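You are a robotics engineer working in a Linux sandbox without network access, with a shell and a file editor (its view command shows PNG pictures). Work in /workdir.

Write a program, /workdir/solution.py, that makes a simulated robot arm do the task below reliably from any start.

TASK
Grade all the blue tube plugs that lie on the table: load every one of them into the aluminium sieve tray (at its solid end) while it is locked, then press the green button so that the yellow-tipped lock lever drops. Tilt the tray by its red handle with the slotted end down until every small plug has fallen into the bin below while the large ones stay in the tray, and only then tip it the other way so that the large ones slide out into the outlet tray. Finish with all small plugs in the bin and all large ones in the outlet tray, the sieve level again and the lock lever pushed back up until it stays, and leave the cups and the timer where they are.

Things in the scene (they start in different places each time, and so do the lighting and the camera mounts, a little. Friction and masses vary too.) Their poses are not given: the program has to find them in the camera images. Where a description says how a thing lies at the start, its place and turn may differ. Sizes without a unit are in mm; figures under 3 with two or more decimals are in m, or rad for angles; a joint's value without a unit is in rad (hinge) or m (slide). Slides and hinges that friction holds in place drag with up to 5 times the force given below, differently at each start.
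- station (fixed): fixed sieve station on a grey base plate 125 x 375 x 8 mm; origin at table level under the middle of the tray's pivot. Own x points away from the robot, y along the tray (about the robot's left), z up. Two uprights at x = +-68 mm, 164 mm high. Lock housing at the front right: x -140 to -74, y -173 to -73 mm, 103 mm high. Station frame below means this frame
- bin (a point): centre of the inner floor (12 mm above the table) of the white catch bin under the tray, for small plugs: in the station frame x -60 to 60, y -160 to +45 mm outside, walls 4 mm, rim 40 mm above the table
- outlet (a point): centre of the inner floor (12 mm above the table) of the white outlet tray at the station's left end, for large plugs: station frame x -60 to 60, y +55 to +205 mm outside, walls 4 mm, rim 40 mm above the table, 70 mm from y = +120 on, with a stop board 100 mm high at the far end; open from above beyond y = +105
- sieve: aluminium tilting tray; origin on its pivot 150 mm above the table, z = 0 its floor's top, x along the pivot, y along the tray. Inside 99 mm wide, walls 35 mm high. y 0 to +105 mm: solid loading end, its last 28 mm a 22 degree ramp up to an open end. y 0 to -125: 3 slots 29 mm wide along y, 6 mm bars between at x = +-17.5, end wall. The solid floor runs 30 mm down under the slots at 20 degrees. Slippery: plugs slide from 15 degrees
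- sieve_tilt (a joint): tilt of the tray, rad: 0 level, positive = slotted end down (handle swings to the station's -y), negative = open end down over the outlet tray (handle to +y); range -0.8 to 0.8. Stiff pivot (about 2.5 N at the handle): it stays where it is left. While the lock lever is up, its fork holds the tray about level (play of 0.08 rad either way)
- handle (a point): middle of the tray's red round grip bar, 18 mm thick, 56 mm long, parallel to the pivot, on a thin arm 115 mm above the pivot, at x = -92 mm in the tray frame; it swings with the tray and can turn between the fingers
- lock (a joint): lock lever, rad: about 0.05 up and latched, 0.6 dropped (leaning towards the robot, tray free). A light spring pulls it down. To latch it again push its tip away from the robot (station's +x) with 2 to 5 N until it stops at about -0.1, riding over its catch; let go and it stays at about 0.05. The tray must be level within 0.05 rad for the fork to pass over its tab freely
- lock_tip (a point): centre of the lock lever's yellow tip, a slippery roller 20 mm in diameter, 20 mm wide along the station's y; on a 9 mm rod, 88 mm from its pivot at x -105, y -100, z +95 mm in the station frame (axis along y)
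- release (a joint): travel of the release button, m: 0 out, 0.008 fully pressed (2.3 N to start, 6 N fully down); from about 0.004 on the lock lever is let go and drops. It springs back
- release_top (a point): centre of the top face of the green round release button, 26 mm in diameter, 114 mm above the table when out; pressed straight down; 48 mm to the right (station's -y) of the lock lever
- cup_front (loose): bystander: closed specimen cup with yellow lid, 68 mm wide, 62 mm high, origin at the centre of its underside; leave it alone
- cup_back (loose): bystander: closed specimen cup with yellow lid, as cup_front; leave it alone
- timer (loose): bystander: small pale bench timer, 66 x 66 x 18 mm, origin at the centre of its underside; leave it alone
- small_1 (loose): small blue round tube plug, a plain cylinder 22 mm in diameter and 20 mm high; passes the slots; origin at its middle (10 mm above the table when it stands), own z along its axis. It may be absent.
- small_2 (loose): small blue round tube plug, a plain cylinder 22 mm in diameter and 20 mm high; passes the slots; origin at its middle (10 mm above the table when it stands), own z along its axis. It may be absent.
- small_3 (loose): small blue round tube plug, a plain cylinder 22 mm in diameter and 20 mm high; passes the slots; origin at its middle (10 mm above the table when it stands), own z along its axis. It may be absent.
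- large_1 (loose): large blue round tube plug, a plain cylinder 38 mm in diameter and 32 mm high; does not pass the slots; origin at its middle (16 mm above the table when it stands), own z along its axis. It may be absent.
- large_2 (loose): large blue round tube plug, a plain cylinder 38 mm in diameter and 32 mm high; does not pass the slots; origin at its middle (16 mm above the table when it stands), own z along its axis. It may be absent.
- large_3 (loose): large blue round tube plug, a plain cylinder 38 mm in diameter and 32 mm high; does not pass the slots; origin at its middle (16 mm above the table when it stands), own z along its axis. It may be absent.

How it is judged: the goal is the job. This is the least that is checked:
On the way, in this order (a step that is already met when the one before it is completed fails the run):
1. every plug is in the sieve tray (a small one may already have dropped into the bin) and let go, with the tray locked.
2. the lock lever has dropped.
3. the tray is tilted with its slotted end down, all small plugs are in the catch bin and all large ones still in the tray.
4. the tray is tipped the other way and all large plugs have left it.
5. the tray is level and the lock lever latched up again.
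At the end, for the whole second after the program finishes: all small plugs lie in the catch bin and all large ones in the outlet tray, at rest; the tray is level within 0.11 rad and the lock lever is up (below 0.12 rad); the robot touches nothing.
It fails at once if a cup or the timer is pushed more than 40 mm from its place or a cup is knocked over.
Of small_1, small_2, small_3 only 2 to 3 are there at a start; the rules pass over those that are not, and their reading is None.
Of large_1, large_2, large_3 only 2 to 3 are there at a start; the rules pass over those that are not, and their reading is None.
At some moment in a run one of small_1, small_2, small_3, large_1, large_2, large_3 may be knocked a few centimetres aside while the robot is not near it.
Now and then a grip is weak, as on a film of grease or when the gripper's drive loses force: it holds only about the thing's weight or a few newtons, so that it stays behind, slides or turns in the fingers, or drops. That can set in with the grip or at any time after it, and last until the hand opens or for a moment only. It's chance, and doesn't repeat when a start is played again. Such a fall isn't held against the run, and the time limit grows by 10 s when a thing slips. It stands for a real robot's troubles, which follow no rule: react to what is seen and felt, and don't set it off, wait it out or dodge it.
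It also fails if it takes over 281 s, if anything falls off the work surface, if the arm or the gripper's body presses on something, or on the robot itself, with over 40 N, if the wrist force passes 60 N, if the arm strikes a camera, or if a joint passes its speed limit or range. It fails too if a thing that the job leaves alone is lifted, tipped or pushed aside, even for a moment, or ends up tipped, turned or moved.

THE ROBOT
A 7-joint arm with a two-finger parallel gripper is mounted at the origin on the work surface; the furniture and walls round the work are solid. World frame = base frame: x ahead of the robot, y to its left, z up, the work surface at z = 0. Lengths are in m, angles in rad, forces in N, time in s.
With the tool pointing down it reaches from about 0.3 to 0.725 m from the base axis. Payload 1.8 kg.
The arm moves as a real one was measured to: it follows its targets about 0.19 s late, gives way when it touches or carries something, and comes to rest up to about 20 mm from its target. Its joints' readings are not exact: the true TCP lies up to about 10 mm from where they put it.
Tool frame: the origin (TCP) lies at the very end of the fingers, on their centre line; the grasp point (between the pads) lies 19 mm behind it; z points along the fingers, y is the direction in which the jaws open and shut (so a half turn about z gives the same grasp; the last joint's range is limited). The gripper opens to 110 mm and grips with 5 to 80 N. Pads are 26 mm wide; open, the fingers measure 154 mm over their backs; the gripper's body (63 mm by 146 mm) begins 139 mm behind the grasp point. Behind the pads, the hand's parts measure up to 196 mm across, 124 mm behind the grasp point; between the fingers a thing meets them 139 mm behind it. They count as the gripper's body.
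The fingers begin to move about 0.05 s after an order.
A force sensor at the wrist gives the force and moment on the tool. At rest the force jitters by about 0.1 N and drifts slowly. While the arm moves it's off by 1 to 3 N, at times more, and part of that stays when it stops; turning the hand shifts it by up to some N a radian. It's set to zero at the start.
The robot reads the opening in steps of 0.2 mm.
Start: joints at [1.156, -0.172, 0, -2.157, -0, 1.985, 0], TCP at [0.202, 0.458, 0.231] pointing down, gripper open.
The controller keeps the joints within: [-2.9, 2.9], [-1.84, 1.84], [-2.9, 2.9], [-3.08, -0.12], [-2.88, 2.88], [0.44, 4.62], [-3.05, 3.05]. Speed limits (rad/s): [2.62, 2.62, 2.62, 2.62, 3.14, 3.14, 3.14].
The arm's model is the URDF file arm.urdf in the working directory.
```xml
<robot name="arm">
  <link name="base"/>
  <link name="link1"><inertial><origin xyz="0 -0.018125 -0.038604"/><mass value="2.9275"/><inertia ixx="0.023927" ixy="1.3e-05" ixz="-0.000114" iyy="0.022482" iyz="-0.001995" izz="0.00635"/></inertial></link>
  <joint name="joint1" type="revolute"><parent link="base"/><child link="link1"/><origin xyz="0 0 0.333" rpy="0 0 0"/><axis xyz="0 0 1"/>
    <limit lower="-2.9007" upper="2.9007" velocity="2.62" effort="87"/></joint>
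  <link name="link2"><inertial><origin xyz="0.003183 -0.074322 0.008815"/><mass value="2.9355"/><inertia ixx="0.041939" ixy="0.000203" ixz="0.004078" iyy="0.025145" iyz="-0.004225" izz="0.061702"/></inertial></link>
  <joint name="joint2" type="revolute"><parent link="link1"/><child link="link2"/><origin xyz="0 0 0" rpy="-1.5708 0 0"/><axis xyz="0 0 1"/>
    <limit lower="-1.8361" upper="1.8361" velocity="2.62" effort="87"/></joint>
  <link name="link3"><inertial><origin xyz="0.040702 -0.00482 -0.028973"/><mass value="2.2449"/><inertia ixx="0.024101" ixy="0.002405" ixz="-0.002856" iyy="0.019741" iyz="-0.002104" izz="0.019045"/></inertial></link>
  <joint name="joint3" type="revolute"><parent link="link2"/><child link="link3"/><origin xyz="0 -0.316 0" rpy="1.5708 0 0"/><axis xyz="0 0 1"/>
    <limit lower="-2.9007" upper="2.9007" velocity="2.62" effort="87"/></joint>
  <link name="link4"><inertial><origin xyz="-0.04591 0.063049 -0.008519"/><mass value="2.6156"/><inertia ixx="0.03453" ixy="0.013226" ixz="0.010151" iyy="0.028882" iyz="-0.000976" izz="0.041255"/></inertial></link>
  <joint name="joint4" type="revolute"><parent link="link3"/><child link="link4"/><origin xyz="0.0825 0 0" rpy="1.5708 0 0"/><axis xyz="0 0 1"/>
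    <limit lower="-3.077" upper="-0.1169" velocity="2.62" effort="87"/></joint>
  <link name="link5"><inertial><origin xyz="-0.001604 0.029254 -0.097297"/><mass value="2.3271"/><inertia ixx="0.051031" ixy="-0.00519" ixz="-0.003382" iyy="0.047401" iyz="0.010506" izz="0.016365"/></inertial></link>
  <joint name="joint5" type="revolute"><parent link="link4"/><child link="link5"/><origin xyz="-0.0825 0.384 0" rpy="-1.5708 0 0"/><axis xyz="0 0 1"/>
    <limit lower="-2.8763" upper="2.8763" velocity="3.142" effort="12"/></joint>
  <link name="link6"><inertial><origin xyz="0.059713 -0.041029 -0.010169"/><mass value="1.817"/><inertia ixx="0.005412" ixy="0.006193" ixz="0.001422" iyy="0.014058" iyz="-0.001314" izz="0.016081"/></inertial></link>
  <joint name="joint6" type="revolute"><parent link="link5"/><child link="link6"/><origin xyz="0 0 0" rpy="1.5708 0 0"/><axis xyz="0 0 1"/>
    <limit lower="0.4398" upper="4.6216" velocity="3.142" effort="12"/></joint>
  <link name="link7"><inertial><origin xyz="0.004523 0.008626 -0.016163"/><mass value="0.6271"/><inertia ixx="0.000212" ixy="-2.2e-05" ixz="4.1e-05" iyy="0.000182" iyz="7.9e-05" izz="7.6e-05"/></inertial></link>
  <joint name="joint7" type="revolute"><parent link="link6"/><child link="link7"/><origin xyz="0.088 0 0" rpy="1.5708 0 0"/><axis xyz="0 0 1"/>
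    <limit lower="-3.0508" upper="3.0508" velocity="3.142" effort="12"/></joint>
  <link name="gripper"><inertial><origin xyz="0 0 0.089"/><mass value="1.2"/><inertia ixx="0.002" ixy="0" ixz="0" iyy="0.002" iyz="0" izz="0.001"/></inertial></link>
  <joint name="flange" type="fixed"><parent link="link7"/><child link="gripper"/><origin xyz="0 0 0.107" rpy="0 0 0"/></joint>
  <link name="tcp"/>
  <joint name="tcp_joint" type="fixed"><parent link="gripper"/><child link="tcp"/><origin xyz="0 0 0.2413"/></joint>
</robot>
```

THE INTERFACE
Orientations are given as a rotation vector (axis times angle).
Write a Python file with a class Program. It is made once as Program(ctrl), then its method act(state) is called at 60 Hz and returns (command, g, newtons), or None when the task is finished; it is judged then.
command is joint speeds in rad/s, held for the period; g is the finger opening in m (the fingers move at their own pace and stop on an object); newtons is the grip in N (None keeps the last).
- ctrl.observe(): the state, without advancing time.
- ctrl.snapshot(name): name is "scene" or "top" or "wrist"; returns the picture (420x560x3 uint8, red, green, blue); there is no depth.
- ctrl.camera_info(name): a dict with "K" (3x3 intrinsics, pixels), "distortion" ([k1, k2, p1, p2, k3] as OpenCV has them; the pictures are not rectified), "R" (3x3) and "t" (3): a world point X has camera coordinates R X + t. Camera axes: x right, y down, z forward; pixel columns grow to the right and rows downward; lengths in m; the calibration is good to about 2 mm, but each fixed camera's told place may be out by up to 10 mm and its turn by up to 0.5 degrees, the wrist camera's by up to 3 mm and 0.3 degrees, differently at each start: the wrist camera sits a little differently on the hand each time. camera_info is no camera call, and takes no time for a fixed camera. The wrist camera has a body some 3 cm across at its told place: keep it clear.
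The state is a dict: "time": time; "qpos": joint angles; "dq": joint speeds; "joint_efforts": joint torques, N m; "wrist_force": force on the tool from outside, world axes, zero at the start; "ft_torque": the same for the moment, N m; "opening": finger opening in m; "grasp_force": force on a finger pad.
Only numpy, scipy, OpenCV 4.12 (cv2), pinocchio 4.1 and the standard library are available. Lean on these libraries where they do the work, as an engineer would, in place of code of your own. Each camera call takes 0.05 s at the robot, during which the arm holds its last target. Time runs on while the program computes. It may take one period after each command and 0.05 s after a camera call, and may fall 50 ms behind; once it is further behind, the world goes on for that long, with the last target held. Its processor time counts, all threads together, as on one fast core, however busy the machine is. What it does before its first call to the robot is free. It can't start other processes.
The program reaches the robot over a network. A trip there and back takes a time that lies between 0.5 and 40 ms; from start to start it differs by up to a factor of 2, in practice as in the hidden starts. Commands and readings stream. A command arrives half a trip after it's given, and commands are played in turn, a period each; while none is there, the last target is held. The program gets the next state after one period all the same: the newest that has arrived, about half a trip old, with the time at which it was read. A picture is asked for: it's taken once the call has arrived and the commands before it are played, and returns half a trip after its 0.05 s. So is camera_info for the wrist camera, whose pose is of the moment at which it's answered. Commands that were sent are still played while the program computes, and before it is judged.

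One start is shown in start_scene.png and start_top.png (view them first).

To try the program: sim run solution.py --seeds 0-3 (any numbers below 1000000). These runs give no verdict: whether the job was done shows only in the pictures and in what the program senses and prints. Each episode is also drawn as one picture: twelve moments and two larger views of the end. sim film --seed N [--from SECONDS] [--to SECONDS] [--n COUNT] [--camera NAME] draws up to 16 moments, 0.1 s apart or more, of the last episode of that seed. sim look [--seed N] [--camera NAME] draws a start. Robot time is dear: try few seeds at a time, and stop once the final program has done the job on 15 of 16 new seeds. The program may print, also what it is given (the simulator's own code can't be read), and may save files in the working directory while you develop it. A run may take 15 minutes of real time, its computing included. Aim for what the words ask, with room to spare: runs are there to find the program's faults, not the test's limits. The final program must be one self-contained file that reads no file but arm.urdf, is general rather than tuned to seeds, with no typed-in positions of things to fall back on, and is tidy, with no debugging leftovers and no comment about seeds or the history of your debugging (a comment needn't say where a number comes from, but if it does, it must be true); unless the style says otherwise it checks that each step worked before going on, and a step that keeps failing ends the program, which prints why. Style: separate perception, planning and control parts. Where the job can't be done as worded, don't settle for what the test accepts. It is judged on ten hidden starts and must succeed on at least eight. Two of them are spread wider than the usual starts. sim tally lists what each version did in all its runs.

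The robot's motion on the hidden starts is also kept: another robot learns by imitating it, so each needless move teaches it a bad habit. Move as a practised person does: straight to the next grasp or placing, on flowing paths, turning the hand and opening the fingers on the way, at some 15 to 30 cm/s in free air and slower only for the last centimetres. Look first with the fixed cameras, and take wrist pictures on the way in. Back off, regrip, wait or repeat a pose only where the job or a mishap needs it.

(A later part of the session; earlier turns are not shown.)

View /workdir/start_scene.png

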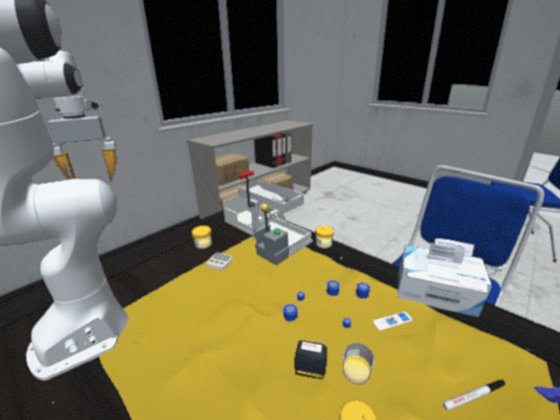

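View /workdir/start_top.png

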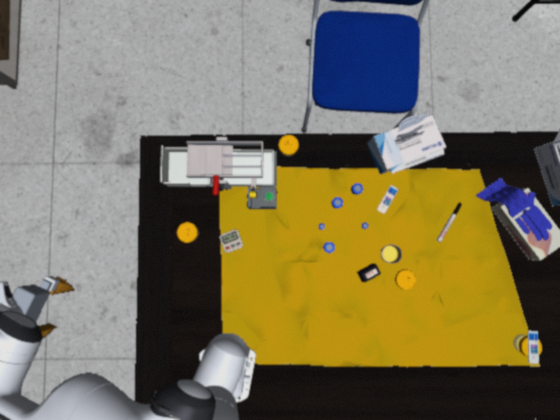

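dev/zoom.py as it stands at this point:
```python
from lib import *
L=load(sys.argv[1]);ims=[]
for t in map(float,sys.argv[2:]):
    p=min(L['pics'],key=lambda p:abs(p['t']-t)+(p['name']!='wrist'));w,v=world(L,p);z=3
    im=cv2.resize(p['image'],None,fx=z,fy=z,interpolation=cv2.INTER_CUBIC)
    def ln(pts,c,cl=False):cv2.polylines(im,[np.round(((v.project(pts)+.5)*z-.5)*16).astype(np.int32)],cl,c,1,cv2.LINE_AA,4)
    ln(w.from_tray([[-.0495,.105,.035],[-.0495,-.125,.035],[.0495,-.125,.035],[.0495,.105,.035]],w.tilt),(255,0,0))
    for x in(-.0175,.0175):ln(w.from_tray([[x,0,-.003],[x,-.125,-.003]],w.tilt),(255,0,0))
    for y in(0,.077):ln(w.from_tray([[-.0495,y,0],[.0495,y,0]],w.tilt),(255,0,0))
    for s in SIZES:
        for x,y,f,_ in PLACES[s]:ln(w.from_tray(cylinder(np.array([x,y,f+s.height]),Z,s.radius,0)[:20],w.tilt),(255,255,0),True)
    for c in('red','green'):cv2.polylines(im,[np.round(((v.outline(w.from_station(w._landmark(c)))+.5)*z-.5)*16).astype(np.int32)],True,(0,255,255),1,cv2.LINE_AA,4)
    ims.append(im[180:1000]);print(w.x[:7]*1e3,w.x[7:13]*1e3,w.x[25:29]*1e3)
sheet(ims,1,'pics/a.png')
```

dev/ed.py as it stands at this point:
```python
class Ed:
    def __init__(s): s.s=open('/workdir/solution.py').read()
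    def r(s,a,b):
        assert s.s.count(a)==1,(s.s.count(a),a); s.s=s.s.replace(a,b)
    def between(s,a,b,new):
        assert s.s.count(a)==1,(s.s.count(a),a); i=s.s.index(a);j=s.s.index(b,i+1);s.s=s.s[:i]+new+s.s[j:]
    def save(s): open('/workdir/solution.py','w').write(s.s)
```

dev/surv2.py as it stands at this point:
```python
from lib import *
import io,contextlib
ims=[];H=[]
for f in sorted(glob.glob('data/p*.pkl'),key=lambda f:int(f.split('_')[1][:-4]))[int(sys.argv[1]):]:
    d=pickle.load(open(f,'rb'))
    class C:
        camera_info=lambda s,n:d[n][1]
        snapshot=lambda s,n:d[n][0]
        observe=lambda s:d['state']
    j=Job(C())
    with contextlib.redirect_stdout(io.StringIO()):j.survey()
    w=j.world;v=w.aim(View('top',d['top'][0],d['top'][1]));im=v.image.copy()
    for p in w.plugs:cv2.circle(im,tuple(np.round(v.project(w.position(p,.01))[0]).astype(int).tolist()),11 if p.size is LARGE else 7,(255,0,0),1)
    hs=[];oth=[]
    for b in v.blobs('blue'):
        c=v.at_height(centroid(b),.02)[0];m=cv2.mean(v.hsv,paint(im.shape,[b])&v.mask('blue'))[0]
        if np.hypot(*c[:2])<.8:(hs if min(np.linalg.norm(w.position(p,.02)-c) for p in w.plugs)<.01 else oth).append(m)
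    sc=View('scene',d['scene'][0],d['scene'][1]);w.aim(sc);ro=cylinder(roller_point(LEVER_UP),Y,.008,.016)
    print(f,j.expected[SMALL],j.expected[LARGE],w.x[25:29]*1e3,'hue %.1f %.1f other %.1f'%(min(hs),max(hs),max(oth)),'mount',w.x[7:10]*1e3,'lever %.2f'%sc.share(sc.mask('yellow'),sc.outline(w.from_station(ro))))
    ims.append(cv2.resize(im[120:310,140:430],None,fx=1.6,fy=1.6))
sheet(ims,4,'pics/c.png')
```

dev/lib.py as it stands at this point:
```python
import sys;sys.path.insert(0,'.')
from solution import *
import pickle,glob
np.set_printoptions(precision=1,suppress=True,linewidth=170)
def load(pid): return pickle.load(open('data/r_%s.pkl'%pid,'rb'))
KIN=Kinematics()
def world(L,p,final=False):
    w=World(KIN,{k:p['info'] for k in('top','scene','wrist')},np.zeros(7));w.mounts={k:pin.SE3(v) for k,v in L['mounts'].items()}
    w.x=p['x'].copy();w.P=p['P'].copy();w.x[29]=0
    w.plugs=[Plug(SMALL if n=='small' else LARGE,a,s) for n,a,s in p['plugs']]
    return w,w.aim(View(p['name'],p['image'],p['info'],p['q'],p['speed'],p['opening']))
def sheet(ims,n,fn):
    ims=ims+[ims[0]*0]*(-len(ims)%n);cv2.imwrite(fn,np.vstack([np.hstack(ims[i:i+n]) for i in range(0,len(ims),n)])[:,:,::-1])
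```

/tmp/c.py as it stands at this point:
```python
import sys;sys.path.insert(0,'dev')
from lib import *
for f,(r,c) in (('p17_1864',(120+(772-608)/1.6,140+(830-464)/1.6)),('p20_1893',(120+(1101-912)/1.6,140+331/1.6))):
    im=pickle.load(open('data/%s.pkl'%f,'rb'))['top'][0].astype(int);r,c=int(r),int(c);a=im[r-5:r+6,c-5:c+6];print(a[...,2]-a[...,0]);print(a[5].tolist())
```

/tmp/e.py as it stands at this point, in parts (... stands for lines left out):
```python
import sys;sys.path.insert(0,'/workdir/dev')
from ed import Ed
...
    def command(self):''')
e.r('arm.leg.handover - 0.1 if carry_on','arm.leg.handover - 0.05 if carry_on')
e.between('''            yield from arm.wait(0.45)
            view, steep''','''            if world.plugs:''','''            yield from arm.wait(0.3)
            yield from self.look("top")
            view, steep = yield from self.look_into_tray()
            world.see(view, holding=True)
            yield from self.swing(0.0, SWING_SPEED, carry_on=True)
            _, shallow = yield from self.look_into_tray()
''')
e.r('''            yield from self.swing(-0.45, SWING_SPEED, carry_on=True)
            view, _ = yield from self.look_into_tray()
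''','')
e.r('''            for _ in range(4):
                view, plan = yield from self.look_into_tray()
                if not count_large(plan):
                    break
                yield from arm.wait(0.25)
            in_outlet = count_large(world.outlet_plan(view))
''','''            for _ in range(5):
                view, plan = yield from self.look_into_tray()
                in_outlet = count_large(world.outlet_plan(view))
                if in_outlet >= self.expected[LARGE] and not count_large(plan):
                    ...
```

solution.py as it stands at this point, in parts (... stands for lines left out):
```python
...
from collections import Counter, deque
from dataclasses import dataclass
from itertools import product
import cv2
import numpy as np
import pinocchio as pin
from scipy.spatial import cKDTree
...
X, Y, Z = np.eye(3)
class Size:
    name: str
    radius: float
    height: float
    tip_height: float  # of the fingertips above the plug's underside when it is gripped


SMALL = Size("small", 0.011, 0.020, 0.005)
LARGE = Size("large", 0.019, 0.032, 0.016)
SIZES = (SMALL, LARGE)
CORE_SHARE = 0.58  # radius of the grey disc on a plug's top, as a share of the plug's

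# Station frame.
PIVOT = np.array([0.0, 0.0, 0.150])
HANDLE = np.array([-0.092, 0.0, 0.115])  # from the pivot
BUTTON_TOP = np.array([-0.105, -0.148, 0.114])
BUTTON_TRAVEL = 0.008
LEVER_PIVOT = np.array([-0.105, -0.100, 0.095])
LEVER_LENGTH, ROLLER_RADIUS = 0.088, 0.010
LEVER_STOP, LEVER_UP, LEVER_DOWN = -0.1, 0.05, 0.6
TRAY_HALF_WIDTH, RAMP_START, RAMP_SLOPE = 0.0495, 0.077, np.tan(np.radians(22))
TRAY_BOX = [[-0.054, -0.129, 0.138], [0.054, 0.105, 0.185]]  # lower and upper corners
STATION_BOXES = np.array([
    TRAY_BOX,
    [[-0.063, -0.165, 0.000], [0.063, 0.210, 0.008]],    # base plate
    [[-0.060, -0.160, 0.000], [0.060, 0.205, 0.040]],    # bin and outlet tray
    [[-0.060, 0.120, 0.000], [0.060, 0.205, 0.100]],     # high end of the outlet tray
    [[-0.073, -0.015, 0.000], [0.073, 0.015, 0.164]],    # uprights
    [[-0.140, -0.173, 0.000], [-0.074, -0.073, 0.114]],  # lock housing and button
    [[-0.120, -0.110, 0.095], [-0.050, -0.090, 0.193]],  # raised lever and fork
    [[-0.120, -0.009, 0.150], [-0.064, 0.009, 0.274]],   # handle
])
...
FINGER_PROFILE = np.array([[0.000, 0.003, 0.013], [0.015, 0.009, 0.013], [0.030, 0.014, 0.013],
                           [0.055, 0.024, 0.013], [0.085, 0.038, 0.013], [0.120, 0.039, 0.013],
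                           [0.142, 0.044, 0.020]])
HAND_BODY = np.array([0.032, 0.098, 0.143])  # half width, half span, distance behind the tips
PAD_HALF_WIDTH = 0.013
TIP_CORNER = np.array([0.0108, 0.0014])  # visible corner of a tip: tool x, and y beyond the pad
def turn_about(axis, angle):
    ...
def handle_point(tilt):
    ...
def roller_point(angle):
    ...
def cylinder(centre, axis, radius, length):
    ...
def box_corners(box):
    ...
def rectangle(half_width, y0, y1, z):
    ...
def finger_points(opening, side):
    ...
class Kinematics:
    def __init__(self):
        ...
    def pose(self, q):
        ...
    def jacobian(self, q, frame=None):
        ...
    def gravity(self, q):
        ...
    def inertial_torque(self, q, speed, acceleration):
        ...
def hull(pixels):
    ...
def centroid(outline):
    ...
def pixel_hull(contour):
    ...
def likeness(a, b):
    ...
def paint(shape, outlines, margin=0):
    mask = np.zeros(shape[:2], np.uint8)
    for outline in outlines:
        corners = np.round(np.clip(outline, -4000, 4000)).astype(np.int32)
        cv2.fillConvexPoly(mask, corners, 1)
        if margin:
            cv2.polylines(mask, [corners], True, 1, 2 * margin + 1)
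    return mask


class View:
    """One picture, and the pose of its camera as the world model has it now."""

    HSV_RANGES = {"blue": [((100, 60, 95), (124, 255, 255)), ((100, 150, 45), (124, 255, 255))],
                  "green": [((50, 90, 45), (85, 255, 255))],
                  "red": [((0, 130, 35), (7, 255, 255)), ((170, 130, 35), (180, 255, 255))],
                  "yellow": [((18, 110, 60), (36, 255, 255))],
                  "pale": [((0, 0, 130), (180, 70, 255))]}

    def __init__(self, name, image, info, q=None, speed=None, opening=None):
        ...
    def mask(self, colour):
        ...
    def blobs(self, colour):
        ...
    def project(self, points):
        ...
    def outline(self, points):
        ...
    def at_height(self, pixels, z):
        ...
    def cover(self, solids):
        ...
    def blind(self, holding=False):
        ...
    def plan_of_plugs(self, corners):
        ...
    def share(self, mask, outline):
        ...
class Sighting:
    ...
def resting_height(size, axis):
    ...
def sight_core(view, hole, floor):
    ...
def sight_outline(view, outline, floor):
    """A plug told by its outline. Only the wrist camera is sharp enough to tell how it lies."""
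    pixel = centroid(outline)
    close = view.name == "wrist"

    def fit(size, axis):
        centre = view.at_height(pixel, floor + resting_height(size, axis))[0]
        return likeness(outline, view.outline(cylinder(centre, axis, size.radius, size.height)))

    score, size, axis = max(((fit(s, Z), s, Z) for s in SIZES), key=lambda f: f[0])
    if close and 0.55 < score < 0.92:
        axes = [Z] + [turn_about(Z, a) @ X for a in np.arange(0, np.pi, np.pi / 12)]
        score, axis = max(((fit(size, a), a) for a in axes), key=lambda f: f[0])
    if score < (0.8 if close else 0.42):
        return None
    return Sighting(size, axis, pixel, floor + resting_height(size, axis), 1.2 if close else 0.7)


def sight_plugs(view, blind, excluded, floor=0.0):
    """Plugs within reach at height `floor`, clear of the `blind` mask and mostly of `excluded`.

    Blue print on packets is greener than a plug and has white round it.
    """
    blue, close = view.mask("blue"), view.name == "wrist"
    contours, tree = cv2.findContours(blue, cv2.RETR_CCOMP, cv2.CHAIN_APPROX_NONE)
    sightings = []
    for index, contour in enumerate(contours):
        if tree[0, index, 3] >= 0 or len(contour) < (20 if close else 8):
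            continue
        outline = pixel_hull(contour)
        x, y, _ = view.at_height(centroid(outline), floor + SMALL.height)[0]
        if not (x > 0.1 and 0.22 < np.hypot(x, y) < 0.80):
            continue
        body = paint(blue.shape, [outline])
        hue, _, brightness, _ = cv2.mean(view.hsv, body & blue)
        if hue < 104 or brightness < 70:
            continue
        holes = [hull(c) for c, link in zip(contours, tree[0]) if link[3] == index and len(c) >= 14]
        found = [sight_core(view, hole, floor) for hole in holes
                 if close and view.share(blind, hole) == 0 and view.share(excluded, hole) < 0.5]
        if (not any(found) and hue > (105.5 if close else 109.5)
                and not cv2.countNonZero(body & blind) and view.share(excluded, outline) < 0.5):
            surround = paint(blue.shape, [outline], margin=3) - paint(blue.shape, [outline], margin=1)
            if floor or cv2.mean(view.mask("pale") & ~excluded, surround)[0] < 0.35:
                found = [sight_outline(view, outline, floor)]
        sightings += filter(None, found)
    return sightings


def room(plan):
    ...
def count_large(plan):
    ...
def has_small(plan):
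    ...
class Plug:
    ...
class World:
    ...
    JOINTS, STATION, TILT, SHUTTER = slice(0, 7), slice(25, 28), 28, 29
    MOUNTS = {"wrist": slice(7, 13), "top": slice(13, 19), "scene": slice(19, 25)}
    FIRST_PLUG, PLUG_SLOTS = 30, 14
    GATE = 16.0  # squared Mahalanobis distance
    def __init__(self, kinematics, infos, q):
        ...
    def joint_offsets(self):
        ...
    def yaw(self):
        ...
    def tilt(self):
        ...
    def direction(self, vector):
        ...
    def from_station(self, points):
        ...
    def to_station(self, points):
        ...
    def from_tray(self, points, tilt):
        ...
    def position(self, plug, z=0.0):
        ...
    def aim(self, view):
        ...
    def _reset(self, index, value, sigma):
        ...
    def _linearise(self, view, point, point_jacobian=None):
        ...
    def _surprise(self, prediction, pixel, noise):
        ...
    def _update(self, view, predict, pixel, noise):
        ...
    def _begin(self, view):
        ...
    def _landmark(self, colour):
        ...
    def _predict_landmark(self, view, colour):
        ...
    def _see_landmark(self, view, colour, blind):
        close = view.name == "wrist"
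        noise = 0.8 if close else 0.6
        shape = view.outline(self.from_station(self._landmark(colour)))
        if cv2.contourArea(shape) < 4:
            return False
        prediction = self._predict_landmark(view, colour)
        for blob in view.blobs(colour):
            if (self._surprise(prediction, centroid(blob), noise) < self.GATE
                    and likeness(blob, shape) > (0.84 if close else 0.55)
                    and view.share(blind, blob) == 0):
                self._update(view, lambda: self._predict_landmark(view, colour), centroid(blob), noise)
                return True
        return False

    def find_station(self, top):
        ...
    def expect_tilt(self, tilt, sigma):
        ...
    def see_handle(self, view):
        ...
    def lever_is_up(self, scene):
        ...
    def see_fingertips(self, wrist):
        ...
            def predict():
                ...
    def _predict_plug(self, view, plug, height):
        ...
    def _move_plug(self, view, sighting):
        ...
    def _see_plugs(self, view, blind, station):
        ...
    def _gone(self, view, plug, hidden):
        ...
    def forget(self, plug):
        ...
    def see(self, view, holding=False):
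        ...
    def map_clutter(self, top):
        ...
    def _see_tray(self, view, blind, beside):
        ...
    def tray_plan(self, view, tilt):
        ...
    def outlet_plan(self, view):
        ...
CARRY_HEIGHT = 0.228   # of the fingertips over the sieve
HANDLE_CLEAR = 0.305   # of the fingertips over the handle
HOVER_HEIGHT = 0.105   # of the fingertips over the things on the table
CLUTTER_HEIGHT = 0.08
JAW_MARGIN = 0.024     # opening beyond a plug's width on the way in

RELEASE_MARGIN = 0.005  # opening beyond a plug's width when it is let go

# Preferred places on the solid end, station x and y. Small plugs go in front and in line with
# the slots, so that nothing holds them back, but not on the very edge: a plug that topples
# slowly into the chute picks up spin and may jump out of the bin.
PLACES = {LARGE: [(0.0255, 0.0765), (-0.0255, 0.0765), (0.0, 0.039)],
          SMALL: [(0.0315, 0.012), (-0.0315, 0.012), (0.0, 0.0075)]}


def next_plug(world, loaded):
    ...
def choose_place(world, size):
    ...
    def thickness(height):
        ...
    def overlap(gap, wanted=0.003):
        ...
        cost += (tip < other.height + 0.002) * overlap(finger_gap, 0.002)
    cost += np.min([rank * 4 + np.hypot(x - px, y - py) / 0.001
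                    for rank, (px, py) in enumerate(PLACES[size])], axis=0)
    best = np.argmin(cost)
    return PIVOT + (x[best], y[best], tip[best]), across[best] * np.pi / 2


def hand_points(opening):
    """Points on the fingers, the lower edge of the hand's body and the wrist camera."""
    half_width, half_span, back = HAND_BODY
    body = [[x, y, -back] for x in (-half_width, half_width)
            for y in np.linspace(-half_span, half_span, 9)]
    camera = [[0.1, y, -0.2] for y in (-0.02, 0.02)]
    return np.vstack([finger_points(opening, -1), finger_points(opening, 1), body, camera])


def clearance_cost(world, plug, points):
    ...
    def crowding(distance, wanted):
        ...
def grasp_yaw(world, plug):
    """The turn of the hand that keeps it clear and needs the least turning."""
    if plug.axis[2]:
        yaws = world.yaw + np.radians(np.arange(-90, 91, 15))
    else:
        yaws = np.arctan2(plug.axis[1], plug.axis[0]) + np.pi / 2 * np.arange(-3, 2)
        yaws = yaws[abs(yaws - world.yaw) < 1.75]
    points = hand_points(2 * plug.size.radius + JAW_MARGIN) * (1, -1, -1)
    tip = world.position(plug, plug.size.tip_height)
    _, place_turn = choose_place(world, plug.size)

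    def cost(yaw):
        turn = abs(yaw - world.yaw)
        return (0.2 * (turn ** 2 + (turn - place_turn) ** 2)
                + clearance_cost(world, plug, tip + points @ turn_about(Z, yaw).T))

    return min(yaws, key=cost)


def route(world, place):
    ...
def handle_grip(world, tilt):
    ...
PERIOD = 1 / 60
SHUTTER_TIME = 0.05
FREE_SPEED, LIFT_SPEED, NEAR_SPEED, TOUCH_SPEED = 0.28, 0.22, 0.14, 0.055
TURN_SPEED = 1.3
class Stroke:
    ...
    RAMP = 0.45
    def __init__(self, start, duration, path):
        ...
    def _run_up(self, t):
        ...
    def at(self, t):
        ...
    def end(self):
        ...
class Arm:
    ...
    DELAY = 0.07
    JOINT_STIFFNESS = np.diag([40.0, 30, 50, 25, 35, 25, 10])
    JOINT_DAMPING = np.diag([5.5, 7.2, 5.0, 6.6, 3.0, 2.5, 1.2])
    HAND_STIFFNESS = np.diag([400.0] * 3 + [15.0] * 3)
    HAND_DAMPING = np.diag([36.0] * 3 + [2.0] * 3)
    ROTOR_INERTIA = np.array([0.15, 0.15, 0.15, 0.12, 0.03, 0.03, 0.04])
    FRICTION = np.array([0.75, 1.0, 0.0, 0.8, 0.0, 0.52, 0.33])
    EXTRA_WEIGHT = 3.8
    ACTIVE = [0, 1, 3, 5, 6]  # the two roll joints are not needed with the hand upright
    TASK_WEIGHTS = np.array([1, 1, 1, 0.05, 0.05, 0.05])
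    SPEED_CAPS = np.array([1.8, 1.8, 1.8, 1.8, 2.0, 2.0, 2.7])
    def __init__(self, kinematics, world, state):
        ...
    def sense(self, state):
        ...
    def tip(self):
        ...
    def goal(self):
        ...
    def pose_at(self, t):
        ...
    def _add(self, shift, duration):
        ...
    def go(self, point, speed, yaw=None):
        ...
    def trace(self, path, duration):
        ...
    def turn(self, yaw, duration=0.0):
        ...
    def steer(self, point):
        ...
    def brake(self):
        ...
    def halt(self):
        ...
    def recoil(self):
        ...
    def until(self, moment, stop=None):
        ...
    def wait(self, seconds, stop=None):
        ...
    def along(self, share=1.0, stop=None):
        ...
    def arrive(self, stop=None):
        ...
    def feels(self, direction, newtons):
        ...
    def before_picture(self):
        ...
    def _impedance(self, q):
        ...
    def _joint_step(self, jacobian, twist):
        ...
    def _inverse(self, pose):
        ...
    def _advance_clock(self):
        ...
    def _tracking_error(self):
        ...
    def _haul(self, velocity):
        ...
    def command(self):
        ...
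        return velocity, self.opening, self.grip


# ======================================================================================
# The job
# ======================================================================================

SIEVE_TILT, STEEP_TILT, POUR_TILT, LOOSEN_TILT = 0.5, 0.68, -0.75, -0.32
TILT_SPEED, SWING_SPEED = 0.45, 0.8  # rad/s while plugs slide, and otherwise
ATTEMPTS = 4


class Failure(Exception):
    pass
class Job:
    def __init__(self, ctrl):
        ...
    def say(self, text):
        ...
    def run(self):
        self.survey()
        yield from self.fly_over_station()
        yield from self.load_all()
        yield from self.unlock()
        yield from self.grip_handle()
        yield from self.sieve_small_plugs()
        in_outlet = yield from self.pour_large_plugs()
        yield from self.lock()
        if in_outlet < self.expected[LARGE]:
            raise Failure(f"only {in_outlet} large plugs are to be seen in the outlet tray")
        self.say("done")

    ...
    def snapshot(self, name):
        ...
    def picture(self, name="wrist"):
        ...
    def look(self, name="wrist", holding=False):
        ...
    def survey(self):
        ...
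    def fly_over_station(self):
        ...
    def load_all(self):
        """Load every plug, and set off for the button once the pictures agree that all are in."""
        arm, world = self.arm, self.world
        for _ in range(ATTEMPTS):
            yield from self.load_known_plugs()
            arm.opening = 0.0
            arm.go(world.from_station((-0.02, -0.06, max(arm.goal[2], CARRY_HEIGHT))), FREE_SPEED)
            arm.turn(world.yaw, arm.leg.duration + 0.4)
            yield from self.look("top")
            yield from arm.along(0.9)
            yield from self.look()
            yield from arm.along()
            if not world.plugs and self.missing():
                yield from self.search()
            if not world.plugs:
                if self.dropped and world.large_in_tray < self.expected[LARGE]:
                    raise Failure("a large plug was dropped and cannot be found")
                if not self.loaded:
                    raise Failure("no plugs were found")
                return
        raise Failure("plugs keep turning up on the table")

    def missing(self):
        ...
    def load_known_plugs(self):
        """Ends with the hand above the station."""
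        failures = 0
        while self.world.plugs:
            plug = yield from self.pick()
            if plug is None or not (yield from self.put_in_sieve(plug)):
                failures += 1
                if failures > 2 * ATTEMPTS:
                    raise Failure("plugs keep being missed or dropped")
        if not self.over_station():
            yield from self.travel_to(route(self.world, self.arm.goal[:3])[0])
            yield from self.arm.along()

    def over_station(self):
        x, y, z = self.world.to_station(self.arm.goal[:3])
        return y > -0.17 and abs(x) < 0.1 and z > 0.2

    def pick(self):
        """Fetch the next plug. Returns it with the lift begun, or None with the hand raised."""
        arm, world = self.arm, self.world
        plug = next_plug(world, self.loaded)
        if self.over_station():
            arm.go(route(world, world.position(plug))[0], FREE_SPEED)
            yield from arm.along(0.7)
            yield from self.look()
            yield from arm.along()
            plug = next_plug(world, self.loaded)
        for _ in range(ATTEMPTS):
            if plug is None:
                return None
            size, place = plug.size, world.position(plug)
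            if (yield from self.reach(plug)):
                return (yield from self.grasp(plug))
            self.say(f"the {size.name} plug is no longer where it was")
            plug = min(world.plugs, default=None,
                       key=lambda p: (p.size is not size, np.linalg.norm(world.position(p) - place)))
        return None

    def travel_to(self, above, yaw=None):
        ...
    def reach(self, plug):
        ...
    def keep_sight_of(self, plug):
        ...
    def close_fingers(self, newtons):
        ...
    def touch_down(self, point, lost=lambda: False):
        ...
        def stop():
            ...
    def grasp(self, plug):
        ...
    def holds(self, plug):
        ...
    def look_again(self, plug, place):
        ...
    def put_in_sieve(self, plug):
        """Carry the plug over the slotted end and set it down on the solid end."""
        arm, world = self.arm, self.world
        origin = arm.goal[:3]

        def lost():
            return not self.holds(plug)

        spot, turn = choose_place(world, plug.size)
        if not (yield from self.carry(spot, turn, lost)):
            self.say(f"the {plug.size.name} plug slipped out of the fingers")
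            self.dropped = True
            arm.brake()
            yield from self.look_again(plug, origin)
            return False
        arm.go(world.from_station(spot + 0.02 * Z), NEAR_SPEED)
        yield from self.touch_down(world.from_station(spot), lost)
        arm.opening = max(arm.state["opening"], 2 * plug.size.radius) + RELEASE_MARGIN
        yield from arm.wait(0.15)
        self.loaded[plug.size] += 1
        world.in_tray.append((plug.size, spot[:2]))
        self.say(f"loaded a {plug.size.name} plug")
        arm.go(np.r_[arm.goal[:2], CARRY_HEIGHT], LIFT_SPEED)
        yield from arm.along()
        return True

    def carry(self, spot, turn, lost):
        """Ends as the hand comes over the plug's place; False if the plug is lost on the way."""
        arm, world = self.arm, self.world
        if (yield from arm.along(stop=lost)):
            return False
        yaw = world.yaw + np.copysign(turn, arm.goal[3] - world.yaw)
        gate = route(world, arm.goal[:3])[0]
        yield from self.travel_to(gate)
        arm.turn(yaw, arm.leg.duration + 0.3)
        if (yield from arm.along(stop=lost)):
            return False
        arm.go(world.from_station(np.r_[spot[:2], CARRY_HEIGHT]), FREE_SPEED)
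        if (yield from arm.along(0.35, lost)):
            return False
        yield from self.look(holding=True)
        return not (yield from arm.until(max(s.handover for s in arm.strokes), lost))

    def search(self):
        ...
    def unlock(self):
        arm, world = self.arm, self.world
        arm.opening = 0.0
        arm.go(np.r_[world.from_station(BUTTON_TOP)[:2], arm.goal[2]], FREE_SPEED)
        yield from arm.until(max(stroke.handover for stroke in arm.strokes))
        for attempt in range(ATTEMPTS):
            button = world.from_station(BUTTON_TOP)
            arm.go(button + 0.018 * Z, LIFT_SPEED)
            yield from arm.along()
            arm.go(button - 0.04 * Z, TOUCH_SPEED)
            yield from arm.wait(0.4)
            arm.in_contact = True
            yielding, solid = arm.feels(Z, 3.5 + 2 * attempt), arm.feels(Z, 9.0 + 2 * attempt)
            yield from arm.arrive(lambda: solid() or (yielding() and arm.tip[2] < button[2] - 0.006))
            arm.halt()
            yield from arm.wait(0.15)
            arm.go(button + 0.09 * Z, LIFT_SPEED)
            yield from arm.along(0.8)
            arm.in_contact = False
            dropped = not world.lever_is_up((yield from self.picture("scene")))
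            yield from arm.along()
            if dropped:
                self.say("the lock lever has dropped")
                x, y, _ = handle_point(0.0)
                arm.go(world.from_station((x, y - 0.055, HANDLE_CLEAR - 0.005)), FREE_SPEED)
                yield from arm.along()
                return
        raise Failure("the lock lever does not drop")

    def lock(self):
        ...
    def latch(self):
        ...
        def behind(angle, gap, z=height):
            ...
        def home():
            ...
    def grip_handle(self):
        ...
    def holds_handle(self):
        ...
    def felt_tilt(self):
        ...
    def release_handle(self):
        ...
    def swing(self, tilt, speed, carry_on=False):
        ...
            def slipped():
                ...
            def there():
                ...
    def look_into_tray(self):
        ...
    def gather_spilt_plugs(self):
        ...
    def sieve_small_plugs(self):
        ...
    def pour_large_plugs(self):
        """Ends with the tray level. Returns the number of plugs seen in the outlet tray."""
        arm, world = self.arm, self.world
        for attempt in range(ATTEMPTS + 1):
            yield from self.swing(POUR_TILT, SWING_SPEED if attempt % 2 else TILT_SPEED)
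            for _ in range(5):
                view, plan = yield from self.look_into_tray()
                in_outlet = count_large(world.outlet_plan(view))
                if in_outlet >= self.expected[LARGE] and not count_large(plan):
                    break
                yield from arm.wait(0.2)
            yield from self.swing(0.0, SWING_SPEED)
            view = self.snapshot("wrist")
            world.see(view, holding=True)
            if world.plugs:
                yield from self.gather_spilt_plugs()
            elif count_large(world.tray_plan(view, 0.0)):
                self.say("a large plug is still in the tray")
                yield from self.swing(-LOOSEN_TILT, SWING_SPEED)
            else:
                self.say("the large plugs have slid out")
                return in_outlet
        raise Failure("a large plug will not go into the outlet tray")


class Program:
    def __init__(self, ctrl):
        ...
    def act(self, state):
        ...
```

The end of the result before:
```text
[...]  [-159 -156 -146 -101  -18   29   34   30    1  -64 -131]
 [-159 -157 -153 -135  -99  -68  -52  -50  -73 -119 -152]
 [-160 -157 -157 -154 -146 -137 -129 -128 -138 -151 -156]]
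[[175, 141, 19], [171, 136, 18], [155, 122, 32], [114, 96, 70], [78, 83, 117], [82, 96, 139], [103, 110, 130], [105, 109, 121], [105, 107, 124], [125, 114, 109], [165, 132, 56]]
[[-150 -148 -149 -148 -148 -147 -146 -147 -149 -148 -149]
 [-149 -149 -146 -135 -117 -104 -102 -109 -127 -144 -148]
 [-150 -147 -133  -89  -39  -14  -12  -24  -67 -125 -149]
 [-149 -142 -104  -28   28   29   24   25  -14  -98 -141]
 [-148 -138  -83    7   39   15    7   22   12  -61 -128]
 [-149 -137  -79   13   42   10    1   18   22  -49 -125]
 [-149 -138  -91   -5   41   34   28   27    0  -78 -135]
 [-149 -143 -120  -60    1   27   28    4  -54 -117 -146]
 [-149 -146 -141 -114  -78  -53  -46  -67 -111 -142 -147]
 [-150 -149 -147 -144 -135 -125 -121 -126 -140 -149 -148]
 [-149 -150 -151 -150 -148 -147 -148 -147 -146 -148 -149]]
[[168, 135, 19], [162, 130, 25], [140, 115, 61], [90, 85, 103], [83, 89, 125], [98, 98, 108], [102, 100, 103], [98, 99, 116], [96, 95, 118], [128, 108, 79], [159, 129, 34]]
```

```bash
cd /workdir; sim film --seed 3 --from 41.6 --to 43.1 --n 16 --camera wrist; cp $(ls -t pics/part_*_3.png|head -1) /tmp/f1.png; python3 dev/zoom.py 1725 36.5 47.6 >/dev/null
```

View /tmp/f1.png

View /workdir/pics/a.png

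```text
picture: /workdir/pics/part_2_3.png
Traceback (most recent call last):
  File "/workdir/dev/zoom.py", line 11, in <module>
    for x,y,f,_ in PLACES[s]:ln(w.from_tray(cylinder(np.array([x,y,f+s.height]),Z,s.radius,0)[:20],w.tilt),(255,255,0),True)
        ^^^^^^^
ValueError: not enough values to unpack (expected 4, got 2)
```

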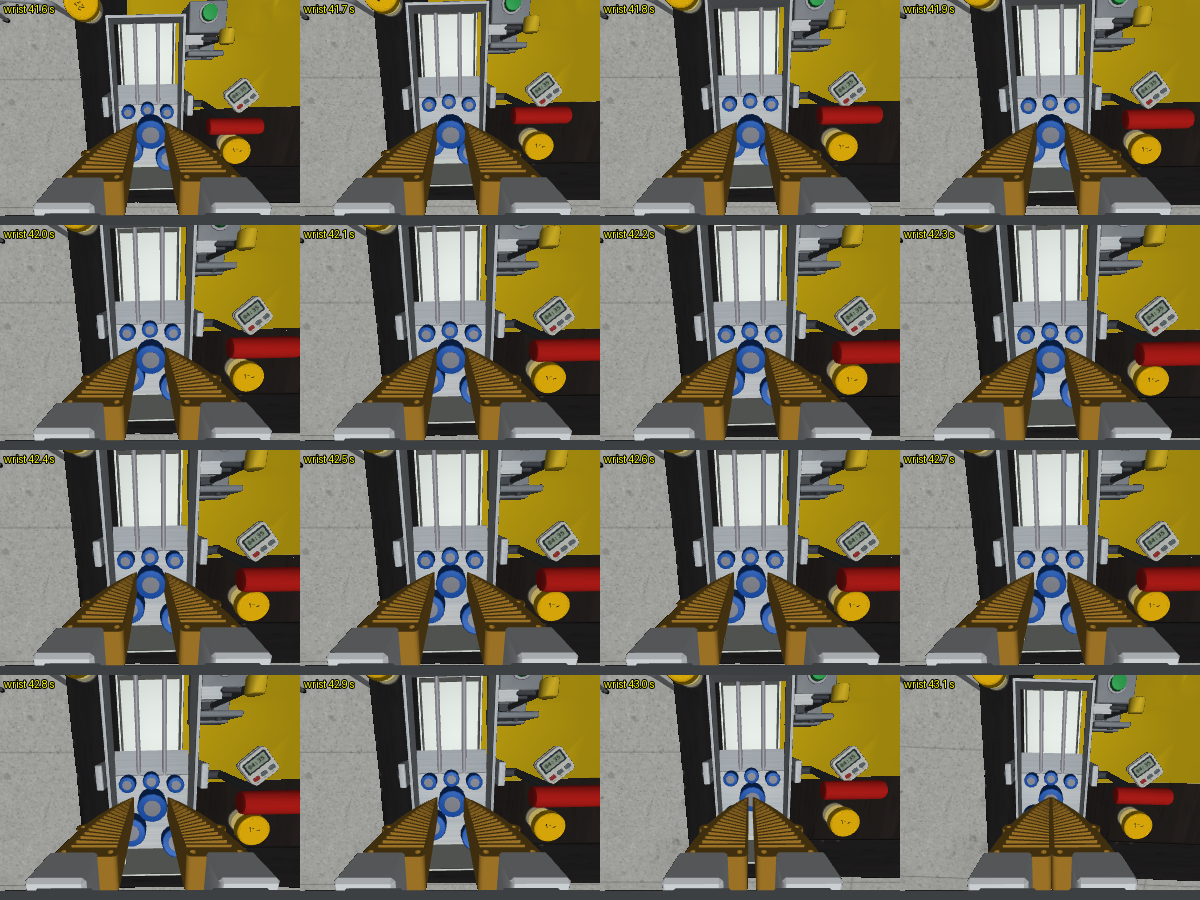

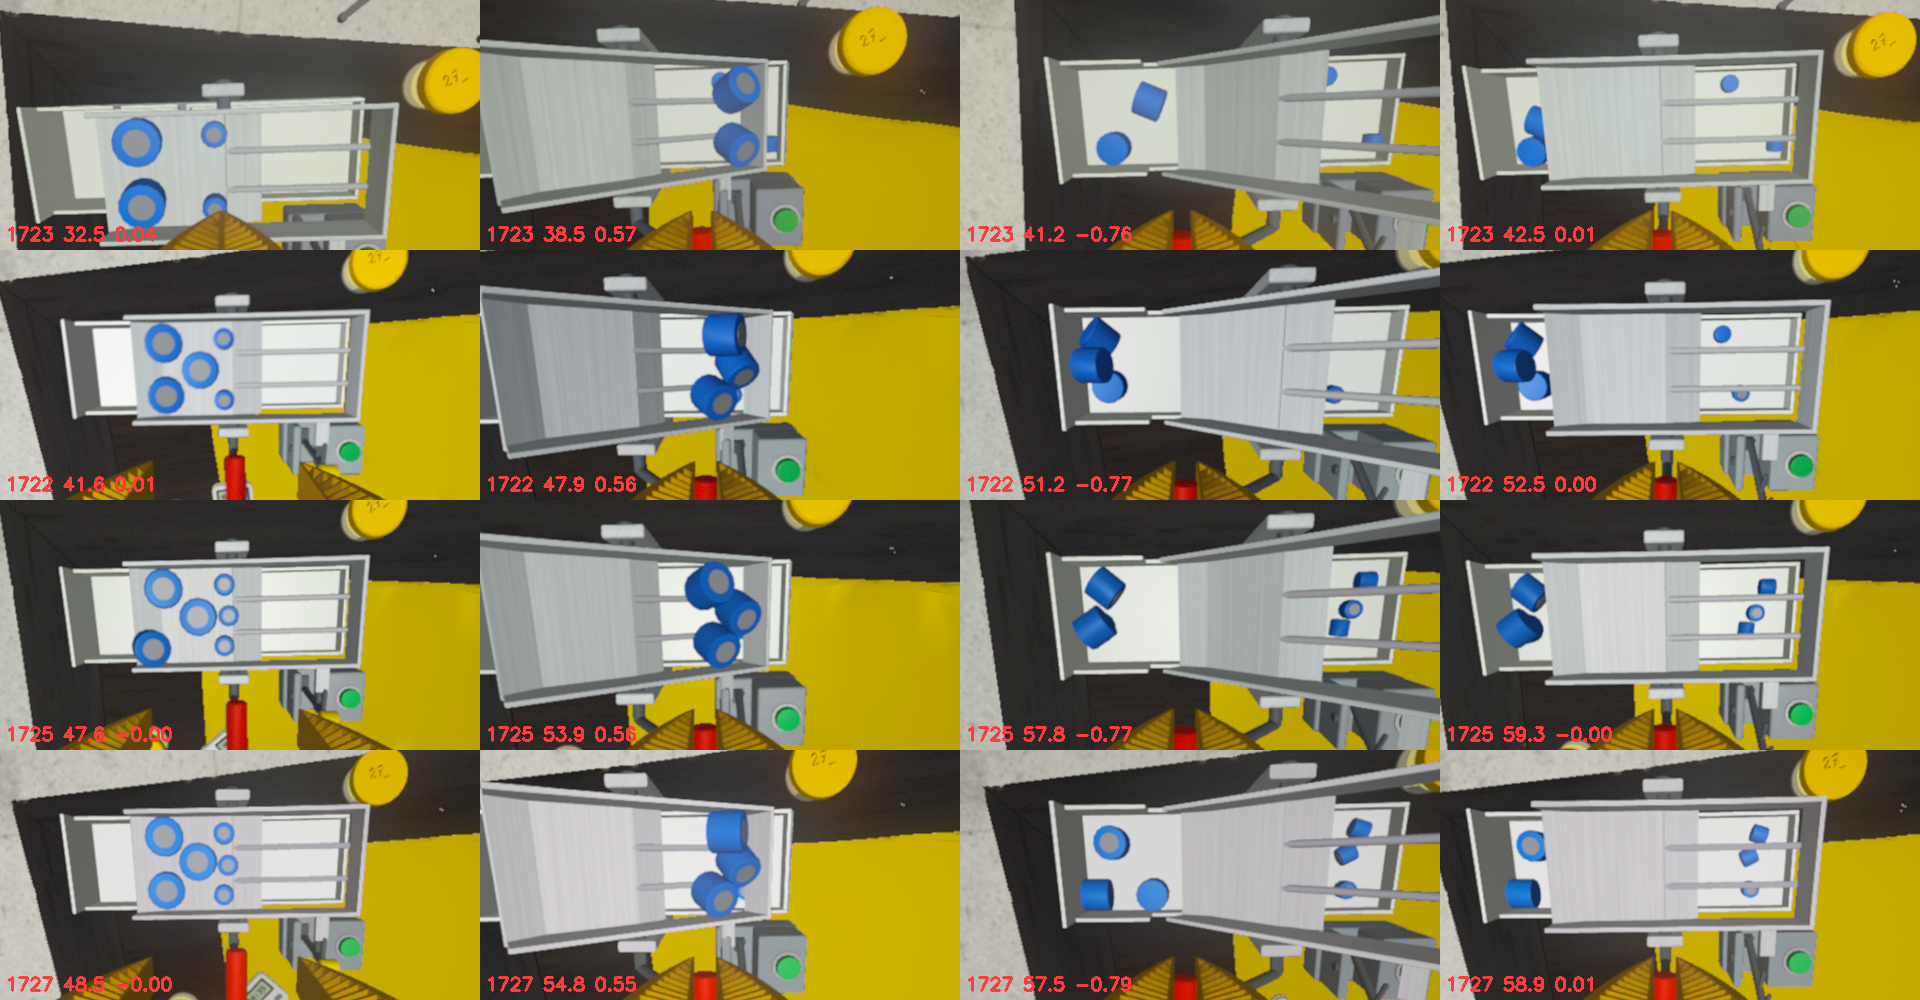

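```bash
cd /workdir; cat > /tmp/e.py <<'E'
import sys;sys.path.insert(0,'/workdir/dev')
from ed import Ed
e=Ed()
e.r('0.011, 0.020, 0.005)','0.011, 0.020, 0.006)')
e.r('''"blue": [((100, 60, 95), (124, 255, 255)), ((100, 150, 45), (124, 255, 255))],''','''"blue": [((100, 60, 95), (124, 255, 255)), ((100, 150, 45), (124, 255, 255))],
                  "blurred blue": [((100, 38, 90), (128, 255, 255)), ((100, 150, 45), (128, 255, 255))],''')
e.r('''    blue, close = view.mask("blue"), view.name == "wrist"
''','''    close = view.name == "wrist"
    blue = view.mask("blue" if close else "blurred blue")
''')
e.r('(105.5 if close else 109.5)','(105.5 if close else 110)')
e.between('# Preferred places','def hand_points','''# Preferred places on the solid end (station x, y), for a batch of two and of three large plugs.
# Small plugs go in line with the slots with no large one in front of them, but not on the very
# edge: a plug that topples slowly into the chute picks up spin and may jump out of the bin.
PLACES = {2: {SMALL: [(0.0315, 0.012), (-0.0315, 0.012), (0.0, 0.012)],
              LARGE: [(0.0255, 0.057), (-0.0255, 0.057)]},
          3: {SMALL: [(0.0315, 0.0105), (-0.0315, 0.0105), (0.0315, 0.042)],
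              LARGE: [(-0.0255, 0.075), (0.024, 0.0765), (0.0, 0.024)]}}


def next_plug(world):
    """Small plugs first, as the fingers pass above them later; nearest to the sieve first."""
    return min(world.plugs, default=None,
               key=lambda p: (p.size.radius, np.linalg.norm(world.to_station(world.position(p)))))


def choose_place(world, size, large_count):
    """Fingertip position, in the station frame, for letting go of a plug on the solid end.

    It is the spot nearest to a preferred one at which plug and fingers clear walls and neighbours.
    If there is no room for the fingers, they stay above the neighbours.
    """
    x, y, raised = (a.ravel() for a in np.meshgrid(np.arange(-0.0315, 0.032, 0.0015),
                                                   np.arange(0.009, 0.077, 0.0015), [False, True]))
    floor = np.maximum(y + size.radius - RAMP_START, 0) * RAMP_SLOPE
    tip = np.where(raised, LARGE.height + 0.008, floor + size.tip_height + 0.002)

    def overlap(gap, wanted):
        return (np.maximum(wanted - gap, 0) / 0.001) ** 2

    cost = 25 * raised + 3 * overlap(TRAY_HALF_WIDTH - abs(x) - max(size.radius, PAD_HALF_WIDTH), 0.005)
    for other, (other_x, other_y) in world.in_tray:
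        cost += 4 * overlap(np.hypot(x - other_x, y - other_y) - size.radius - other.radius, 0.003)
        span = (size.radius + RELEASE_MARGIN / 2
                + np.interp(other.height - tip, FINGER_PROFILE[:, 0], FINGER_PROFILE[:, 1]))
        finger_gap = np.hypot(np.maximum(abs(y - other_y) - span, 0),
                              np.maximum(abs(x - other_x) - PAD_HALF_WIDTH, 0)) - other.radius
        cost += (tip < other.height + 0.002) * overlap(finger_gap, 0.001)
    cost += np.min([4 * rank + np.hypot(x - px, y - py) / 0.001
                    for rank, (px, py) in enumerate(PLACES[3 if large_count > 2 else 2][size])], axis=0)
    best = np.argmin(cost)
    return PIVOT + (x[best], y[best], tip[best])


''')
e.r('''    _, place_turn = choose_place(world, plug.size)
''','')
e.r('''        turn = abs(yaw - world.yaw)
        return (0.2 * (turn ** 2 + (turn - place_turn) ** 2)
                + clearance_cost(world, plug, tip + points @ turn_about(Z, yaw).T))''','''        return (0.4 * (yaw - world.yaw) ** 2
                + clearance_cost(world, plug, tip + points @ turn_about(Z, yaw).T))''')
e.s=e.s.replace('next_plug(world, self.loaded)','next_plug(world)')
e.r('''        spot, turn = choose_place(world, plug.size)
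        if not (yield from self.carry(spot, turn, lost)):''','''        spot = choose_place(world, plug.size, self.expected[LARGE])
        if not (yield from self.carry(spot, lost)):''')
e.r('def carry(self, spot, turn, lost)','def carry(self, spot, lost)')
e.r('''        yaw = world.yaw + np.copysign(turn, arm.goal[3] - world.yaw)
''','')
e.r('arm.turn(yaw, arm.leg.duration + 0.3)','arm.turn(world.yaw, arm.leg.duration + 0.2)')
e.r('arm.along(0.7)','arm.along(0.85)')
e.between('''            arm.opening = 0.0
            arm.go(world.from_station((-0.02, -0.06''','''            if not world.plugs and self.missing''','''            if world.to_station(arm.goal[:3])[1] > -0.06:  # round the end of the handle
                arm.go(world.from_station((-0.025, -0.06, arm.goal[2])), FREE_SPEED)
                yield from arm.along(0.3)
                yield from self.look("top")
                yield from arm.along()
            arm.opening = 0.0
            arm.go(np.r_[world.from_station(BUTTON_TOP)[:2], CARRY_HEIGHT], FREE_SPEED, world.yaw)
            yield from arm.along(0.65)
            yield from self.look()
''')
e.r('''        arm.opening = 0.0
        arm.go(np.r_[world.from_station(BUTTON_TOP)[:2], arm.goal[2]], FREE_SPEED)
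        yield from arm.until(max(stroke.handover for stroke in arm.strokes))
        for attempt''','''        yield from arm.along()
        if np.linalg.norm((arm.goal[:3] - world.from_station(BUTTON_TOP))[:2]) > 0.005:
            arm.opening = 0.0
            arm.go(np.r_[world.from_station(BUTTON_TOP)[:2], arm.goal[2]], FREE_SPEED)
            yield from arm.along()
        for attempt''')
e.r('''        return y > -0.17 and abs(x) < 0.1 and z > 0.2''','''        return y > -0.17 and abs(x) < 0.12 and z > 0.2''')
e.r('''        if not self.over_station():
            yield from self.travel_to(route(self.world, self.arm.goal[:3])[0])
''','''        if not self.over_station():
            yield from self.travel_to(route(self.world, self.arm.goal[:3])[0], self.world.yaw)
''')
e.r('''        in_outlet = yield from self.pour_large_plugs()
        yield from self.lock()
        if in_outlet < self.expected[LARGE]:
            raise Failure(f"only {in_outlet} large plugs are to be seen in the outlet tray")
''','''        yield from self.pour_large_plugs()
        yield from self.lock()
        self.world.see(self.snapshot("top"))
        if self.world.plugs:
            raise Failure("a plug has ended up on the table")
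''')
e.r('''"""Ends with the tray level. Returns the number of plugs seen in the outlet tray."""''','''"""Ends with the tray level."""''')
e.r('''                if in_outlet >= self.expected[LARGE] and not count_large(plan):''','''                if not count_large(plan):''')
e.r('''                self.say("the large plugs have slid out")
                return in_outlet''','''                self.say(f"the tray is empty; {in_outlet} plugs are in view in the outlet tray")
                return''')
e.r('SIEVE_TILT, STEEP_TILT, POUR_TILT, LOOSEN_TILT = 0.5, 0.68, -0.75','SIEVE_TILT, STEEP_TILT, POUR_TILT, LOOSEN_TILT = 0.47, 0.65, -0.73')
e.save()
E
python3 /tmp/e.py; python3 dev/surv2.py 0 | cut -c1-130; cat > /tmp/c.py <<'E'
import sys;sys.path.insert(0,'dev')
from lib import *
class w:pass
for ns,nl in((2,2),(3,2),(2,3),(3,3)):
  w.in_tray=[];o=[]
  for s in [SMALL]*ns+[LARGE]*nl:
    p=choose_place(w,s,nl);o.append(p*1e3);w.in_tray.append((s,p[:2]-(0,.0055*(p[1]>.07)+.0007)))
  print(*o)
E
python3 /tmp/c.py
```

```text
data/p3_959.pkl 2 3 [ 614.6  -16.2 -128.9  -13.6] hue 112.3 113.6 other 106.9 mount [ 0.5 -0.5  0.3] lever 0.79
data/p2_960.pkl 2 2 [601.5  31.1 111.2   8.6] hue 111.9 113.2 other 107.3 mount [ 2.4 -0.5  0.1] lever 0.98
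data/p0_963.pkl 3 3 [585.5 -17.2   4.4  -9.6] hue 112.5 114.5 other 107.5 mount [1.  0.7 0.9] lever 0.93
data/p1_965.pkl 2 3 [ 593.    -6.5 -103.7  -11.4] hue 113.3 114.7 other 107.4 mount [ 0.4 -0.6 -0.4] lever 0.93
data/p4_991.pkl 3 3 [619.7   4.4 -91.6   1.4] hue 111.8 113.7 other 107.5 mount [ 1.1  1.5 -0.8] lever 0.84
data/p6_994.pkl 2 2 [618.1  21.1 -41.2  -0.6] hue 112.0 113.6 other 107.7 mount [ 0.3  2.8 -0.3] lever 0.82
data/p7_997.pkl 2 3 [606.1  -3.3 -25.6  -5.9] hue 113.7 115.0 other 108.5 mount [0.3 0.3 1.1] lever 0.89
data/p5_1000.pkl 3 2 [606.1  26.3 -55.1   5.4] hue 112.1 114.0 other 107.7 mount [1.6 0.4 0.3] lever 0.91
data/p11_1796.pkl 3 3 [ 620.9  -13.9 -112.1  -12.8] hue 113.1 114.5 other 107.6 mount [0.1 0.2 4.4] lever 0.88
data/p10_1797.pkl 2 2 [598.5  26.6  83.1  -3.6] hue 112.3 113.3 other 108.1 mount [1.7 0.2 0.4] lever 0.85
data/p9_1799.pkl 2 2 [627.8 -15.2 -90.2   1.2] hue 112.7 114.8 other 107.9 mount [ 2.7 -0.3 -0.9] lever 0.86
data/p8_1800.pkl 2 2 [ 574.8    0.3 -112.3   -3.5] hue 113.3 114.6 other 107.4 mount [-0.2 -0.6 -0.5] lever 0.84
data/p12_1829.pkl 3 3 [590.7  30.8 -72.6   5.1] hue 111.1 111.8 other 107.9 mount [1.4 1.2 0.9] lever 0.63
data/p13_1832.pkl 3 2 [625.4  26.6 -47.9  -4.6] hue 113.4 115.0 other 107.9 mount [-0.4  0.6  0.6] lever 0.84
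data/p15_1835.pkl 2 3 [588.5 -18.8  57.6  -0.9] hue 112.1 114.0 other 107.1 mount [ 0.6 -0.5  0.6] lever 0.85
data/p14_1837.pkl 3 2 [ 611.7   19.9 -106.9    1. ] hue 110.6 113.1 other 108.7 mount [ 3.6 -0.1  2.8] lever 0.85
data/p16_1861.pkl 2 2 [604.8  -4.4 -44.8  -2.4] hue 112.7 113.1 other 107.7 mount [ 0.6 -1.6  3.2] lever 0.85
data/p17_1864.pkl 3 2 [620.3 -16.  -44.6  -0.8] hue 113.0 114.5 other 108.7 mount [1.2 1.8 1.6] lever 0.91
data/p19_1867.pkl 3 3 [598.9  14.2 -90.3   9.7] hue 112.7 114.5 other 107.3 mount [ 0.6 -1.   0.5] lever 0.88
data/p18_1870.pkl 2 3 [ 596.1   34.  -103.4    6.4] hue 112.9 115.9 other 107.6 mount [2.5 0.1 0.6] lever 0.88
data/p20_1893.pkl 2 2 [593.1  -8.   -1.6 -14.5] hue 112.6 117.4 other 108.4 mount [0.9 0.3 1.1] lever 0.98
data/p21_1896.pkl 3 3 [ 622.4    9.9 -100.8   -6.7] hue 112.6 115.0 other 108.9 mount [0.5 1.3 0.4] lever 1.00
data/p22_1899.pkl 3 3 [594.7 -19.4  18.   -1. ] hue 111.6 113.6 other 108.2 mount [ 0.5  0.2 -0.6] lever 0.84
data/p23_1902.pkl 3 2 [611.5   6.4 -90.6  -2.5] hue 113.6 116.0 other 107.6 mount [ 0.4 -0.1  0.9] lever 0.74
data/p24_1925.pkl 2 2 [591.8   5.1   3.8  -3.3] hue 111.1 114.3 other 107.4 mount [2.9 3.  0.2] lever 0.92
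data/p25_1928.pkl 3 3 [583.5 -37.5 -45.9  -0.6] hue 115.3 117.6 other 109.1 mount [ 2.5 -0.  -0.4] lever 0.87
data/p26_1931.pkl 3 3 [598.3  -9.7  37.1   4.3] hue 113.0 115.3 other 108.5 mount [ 1.7 -1.3  0.5] lever 0.83
data/p27_1939.pkl 3 3 [617.5  -5.2 -38.9  -4.9] hue 112.9 114.0 other 107.6 mount [-0.8  1.2 -0.6] lever 0.91
data/p28_1957.pkl 3 2 [ 615.1   35.3 -104.1    5.1] hue 112.4 113.4 other 107.7 mount [ 1.9  2.3 -0.4] lever 0.71
data/p29_1960.pkl 3 2 [582.3  -3.6 -52.9   3.4] hue 113.4 115.8 other 108.7 mount [ 0.7 -0.6  0.3] lever 0.79
data/p30_1963.pkl 2 3 [590.   -6.2  15.4   5.5] hue 113.2 115.4 other 107.6 mount [ 1.1  0.1 -1.1] lever 0.89
data/p31_1972.pkl 3 3 [604.8  10.4  30.9  -2.3] hue 113.0 115.9 other 108.4 mount [-1.1  1.9  0.2] lever 0.88
[ 31.5  12.  158. ] [-31.5  12.  158. ] [ 25.5  57.  168. ] [-25.5  57.  168. ]
[ 31.5  12.  158. ] [-31.5  12.  158. ] [  0.  12. 158.] [ 25.5  57.  168. ] [-25.5  57.  168. ]
[ 31.5  10.5 158. ] [-31.5  10.5 158. ] [-25.5  75.  174.9] [ 24.   76.5 175.5] [  0.  24. 168.]
[ 31.5  10.5 158. ] [-31.5  10.5 158. ] [ 31.5  42.  158. ] [-25.5  75.  174.9] [ 24.   76.5 175.5] [  0.  24. 168.]
```

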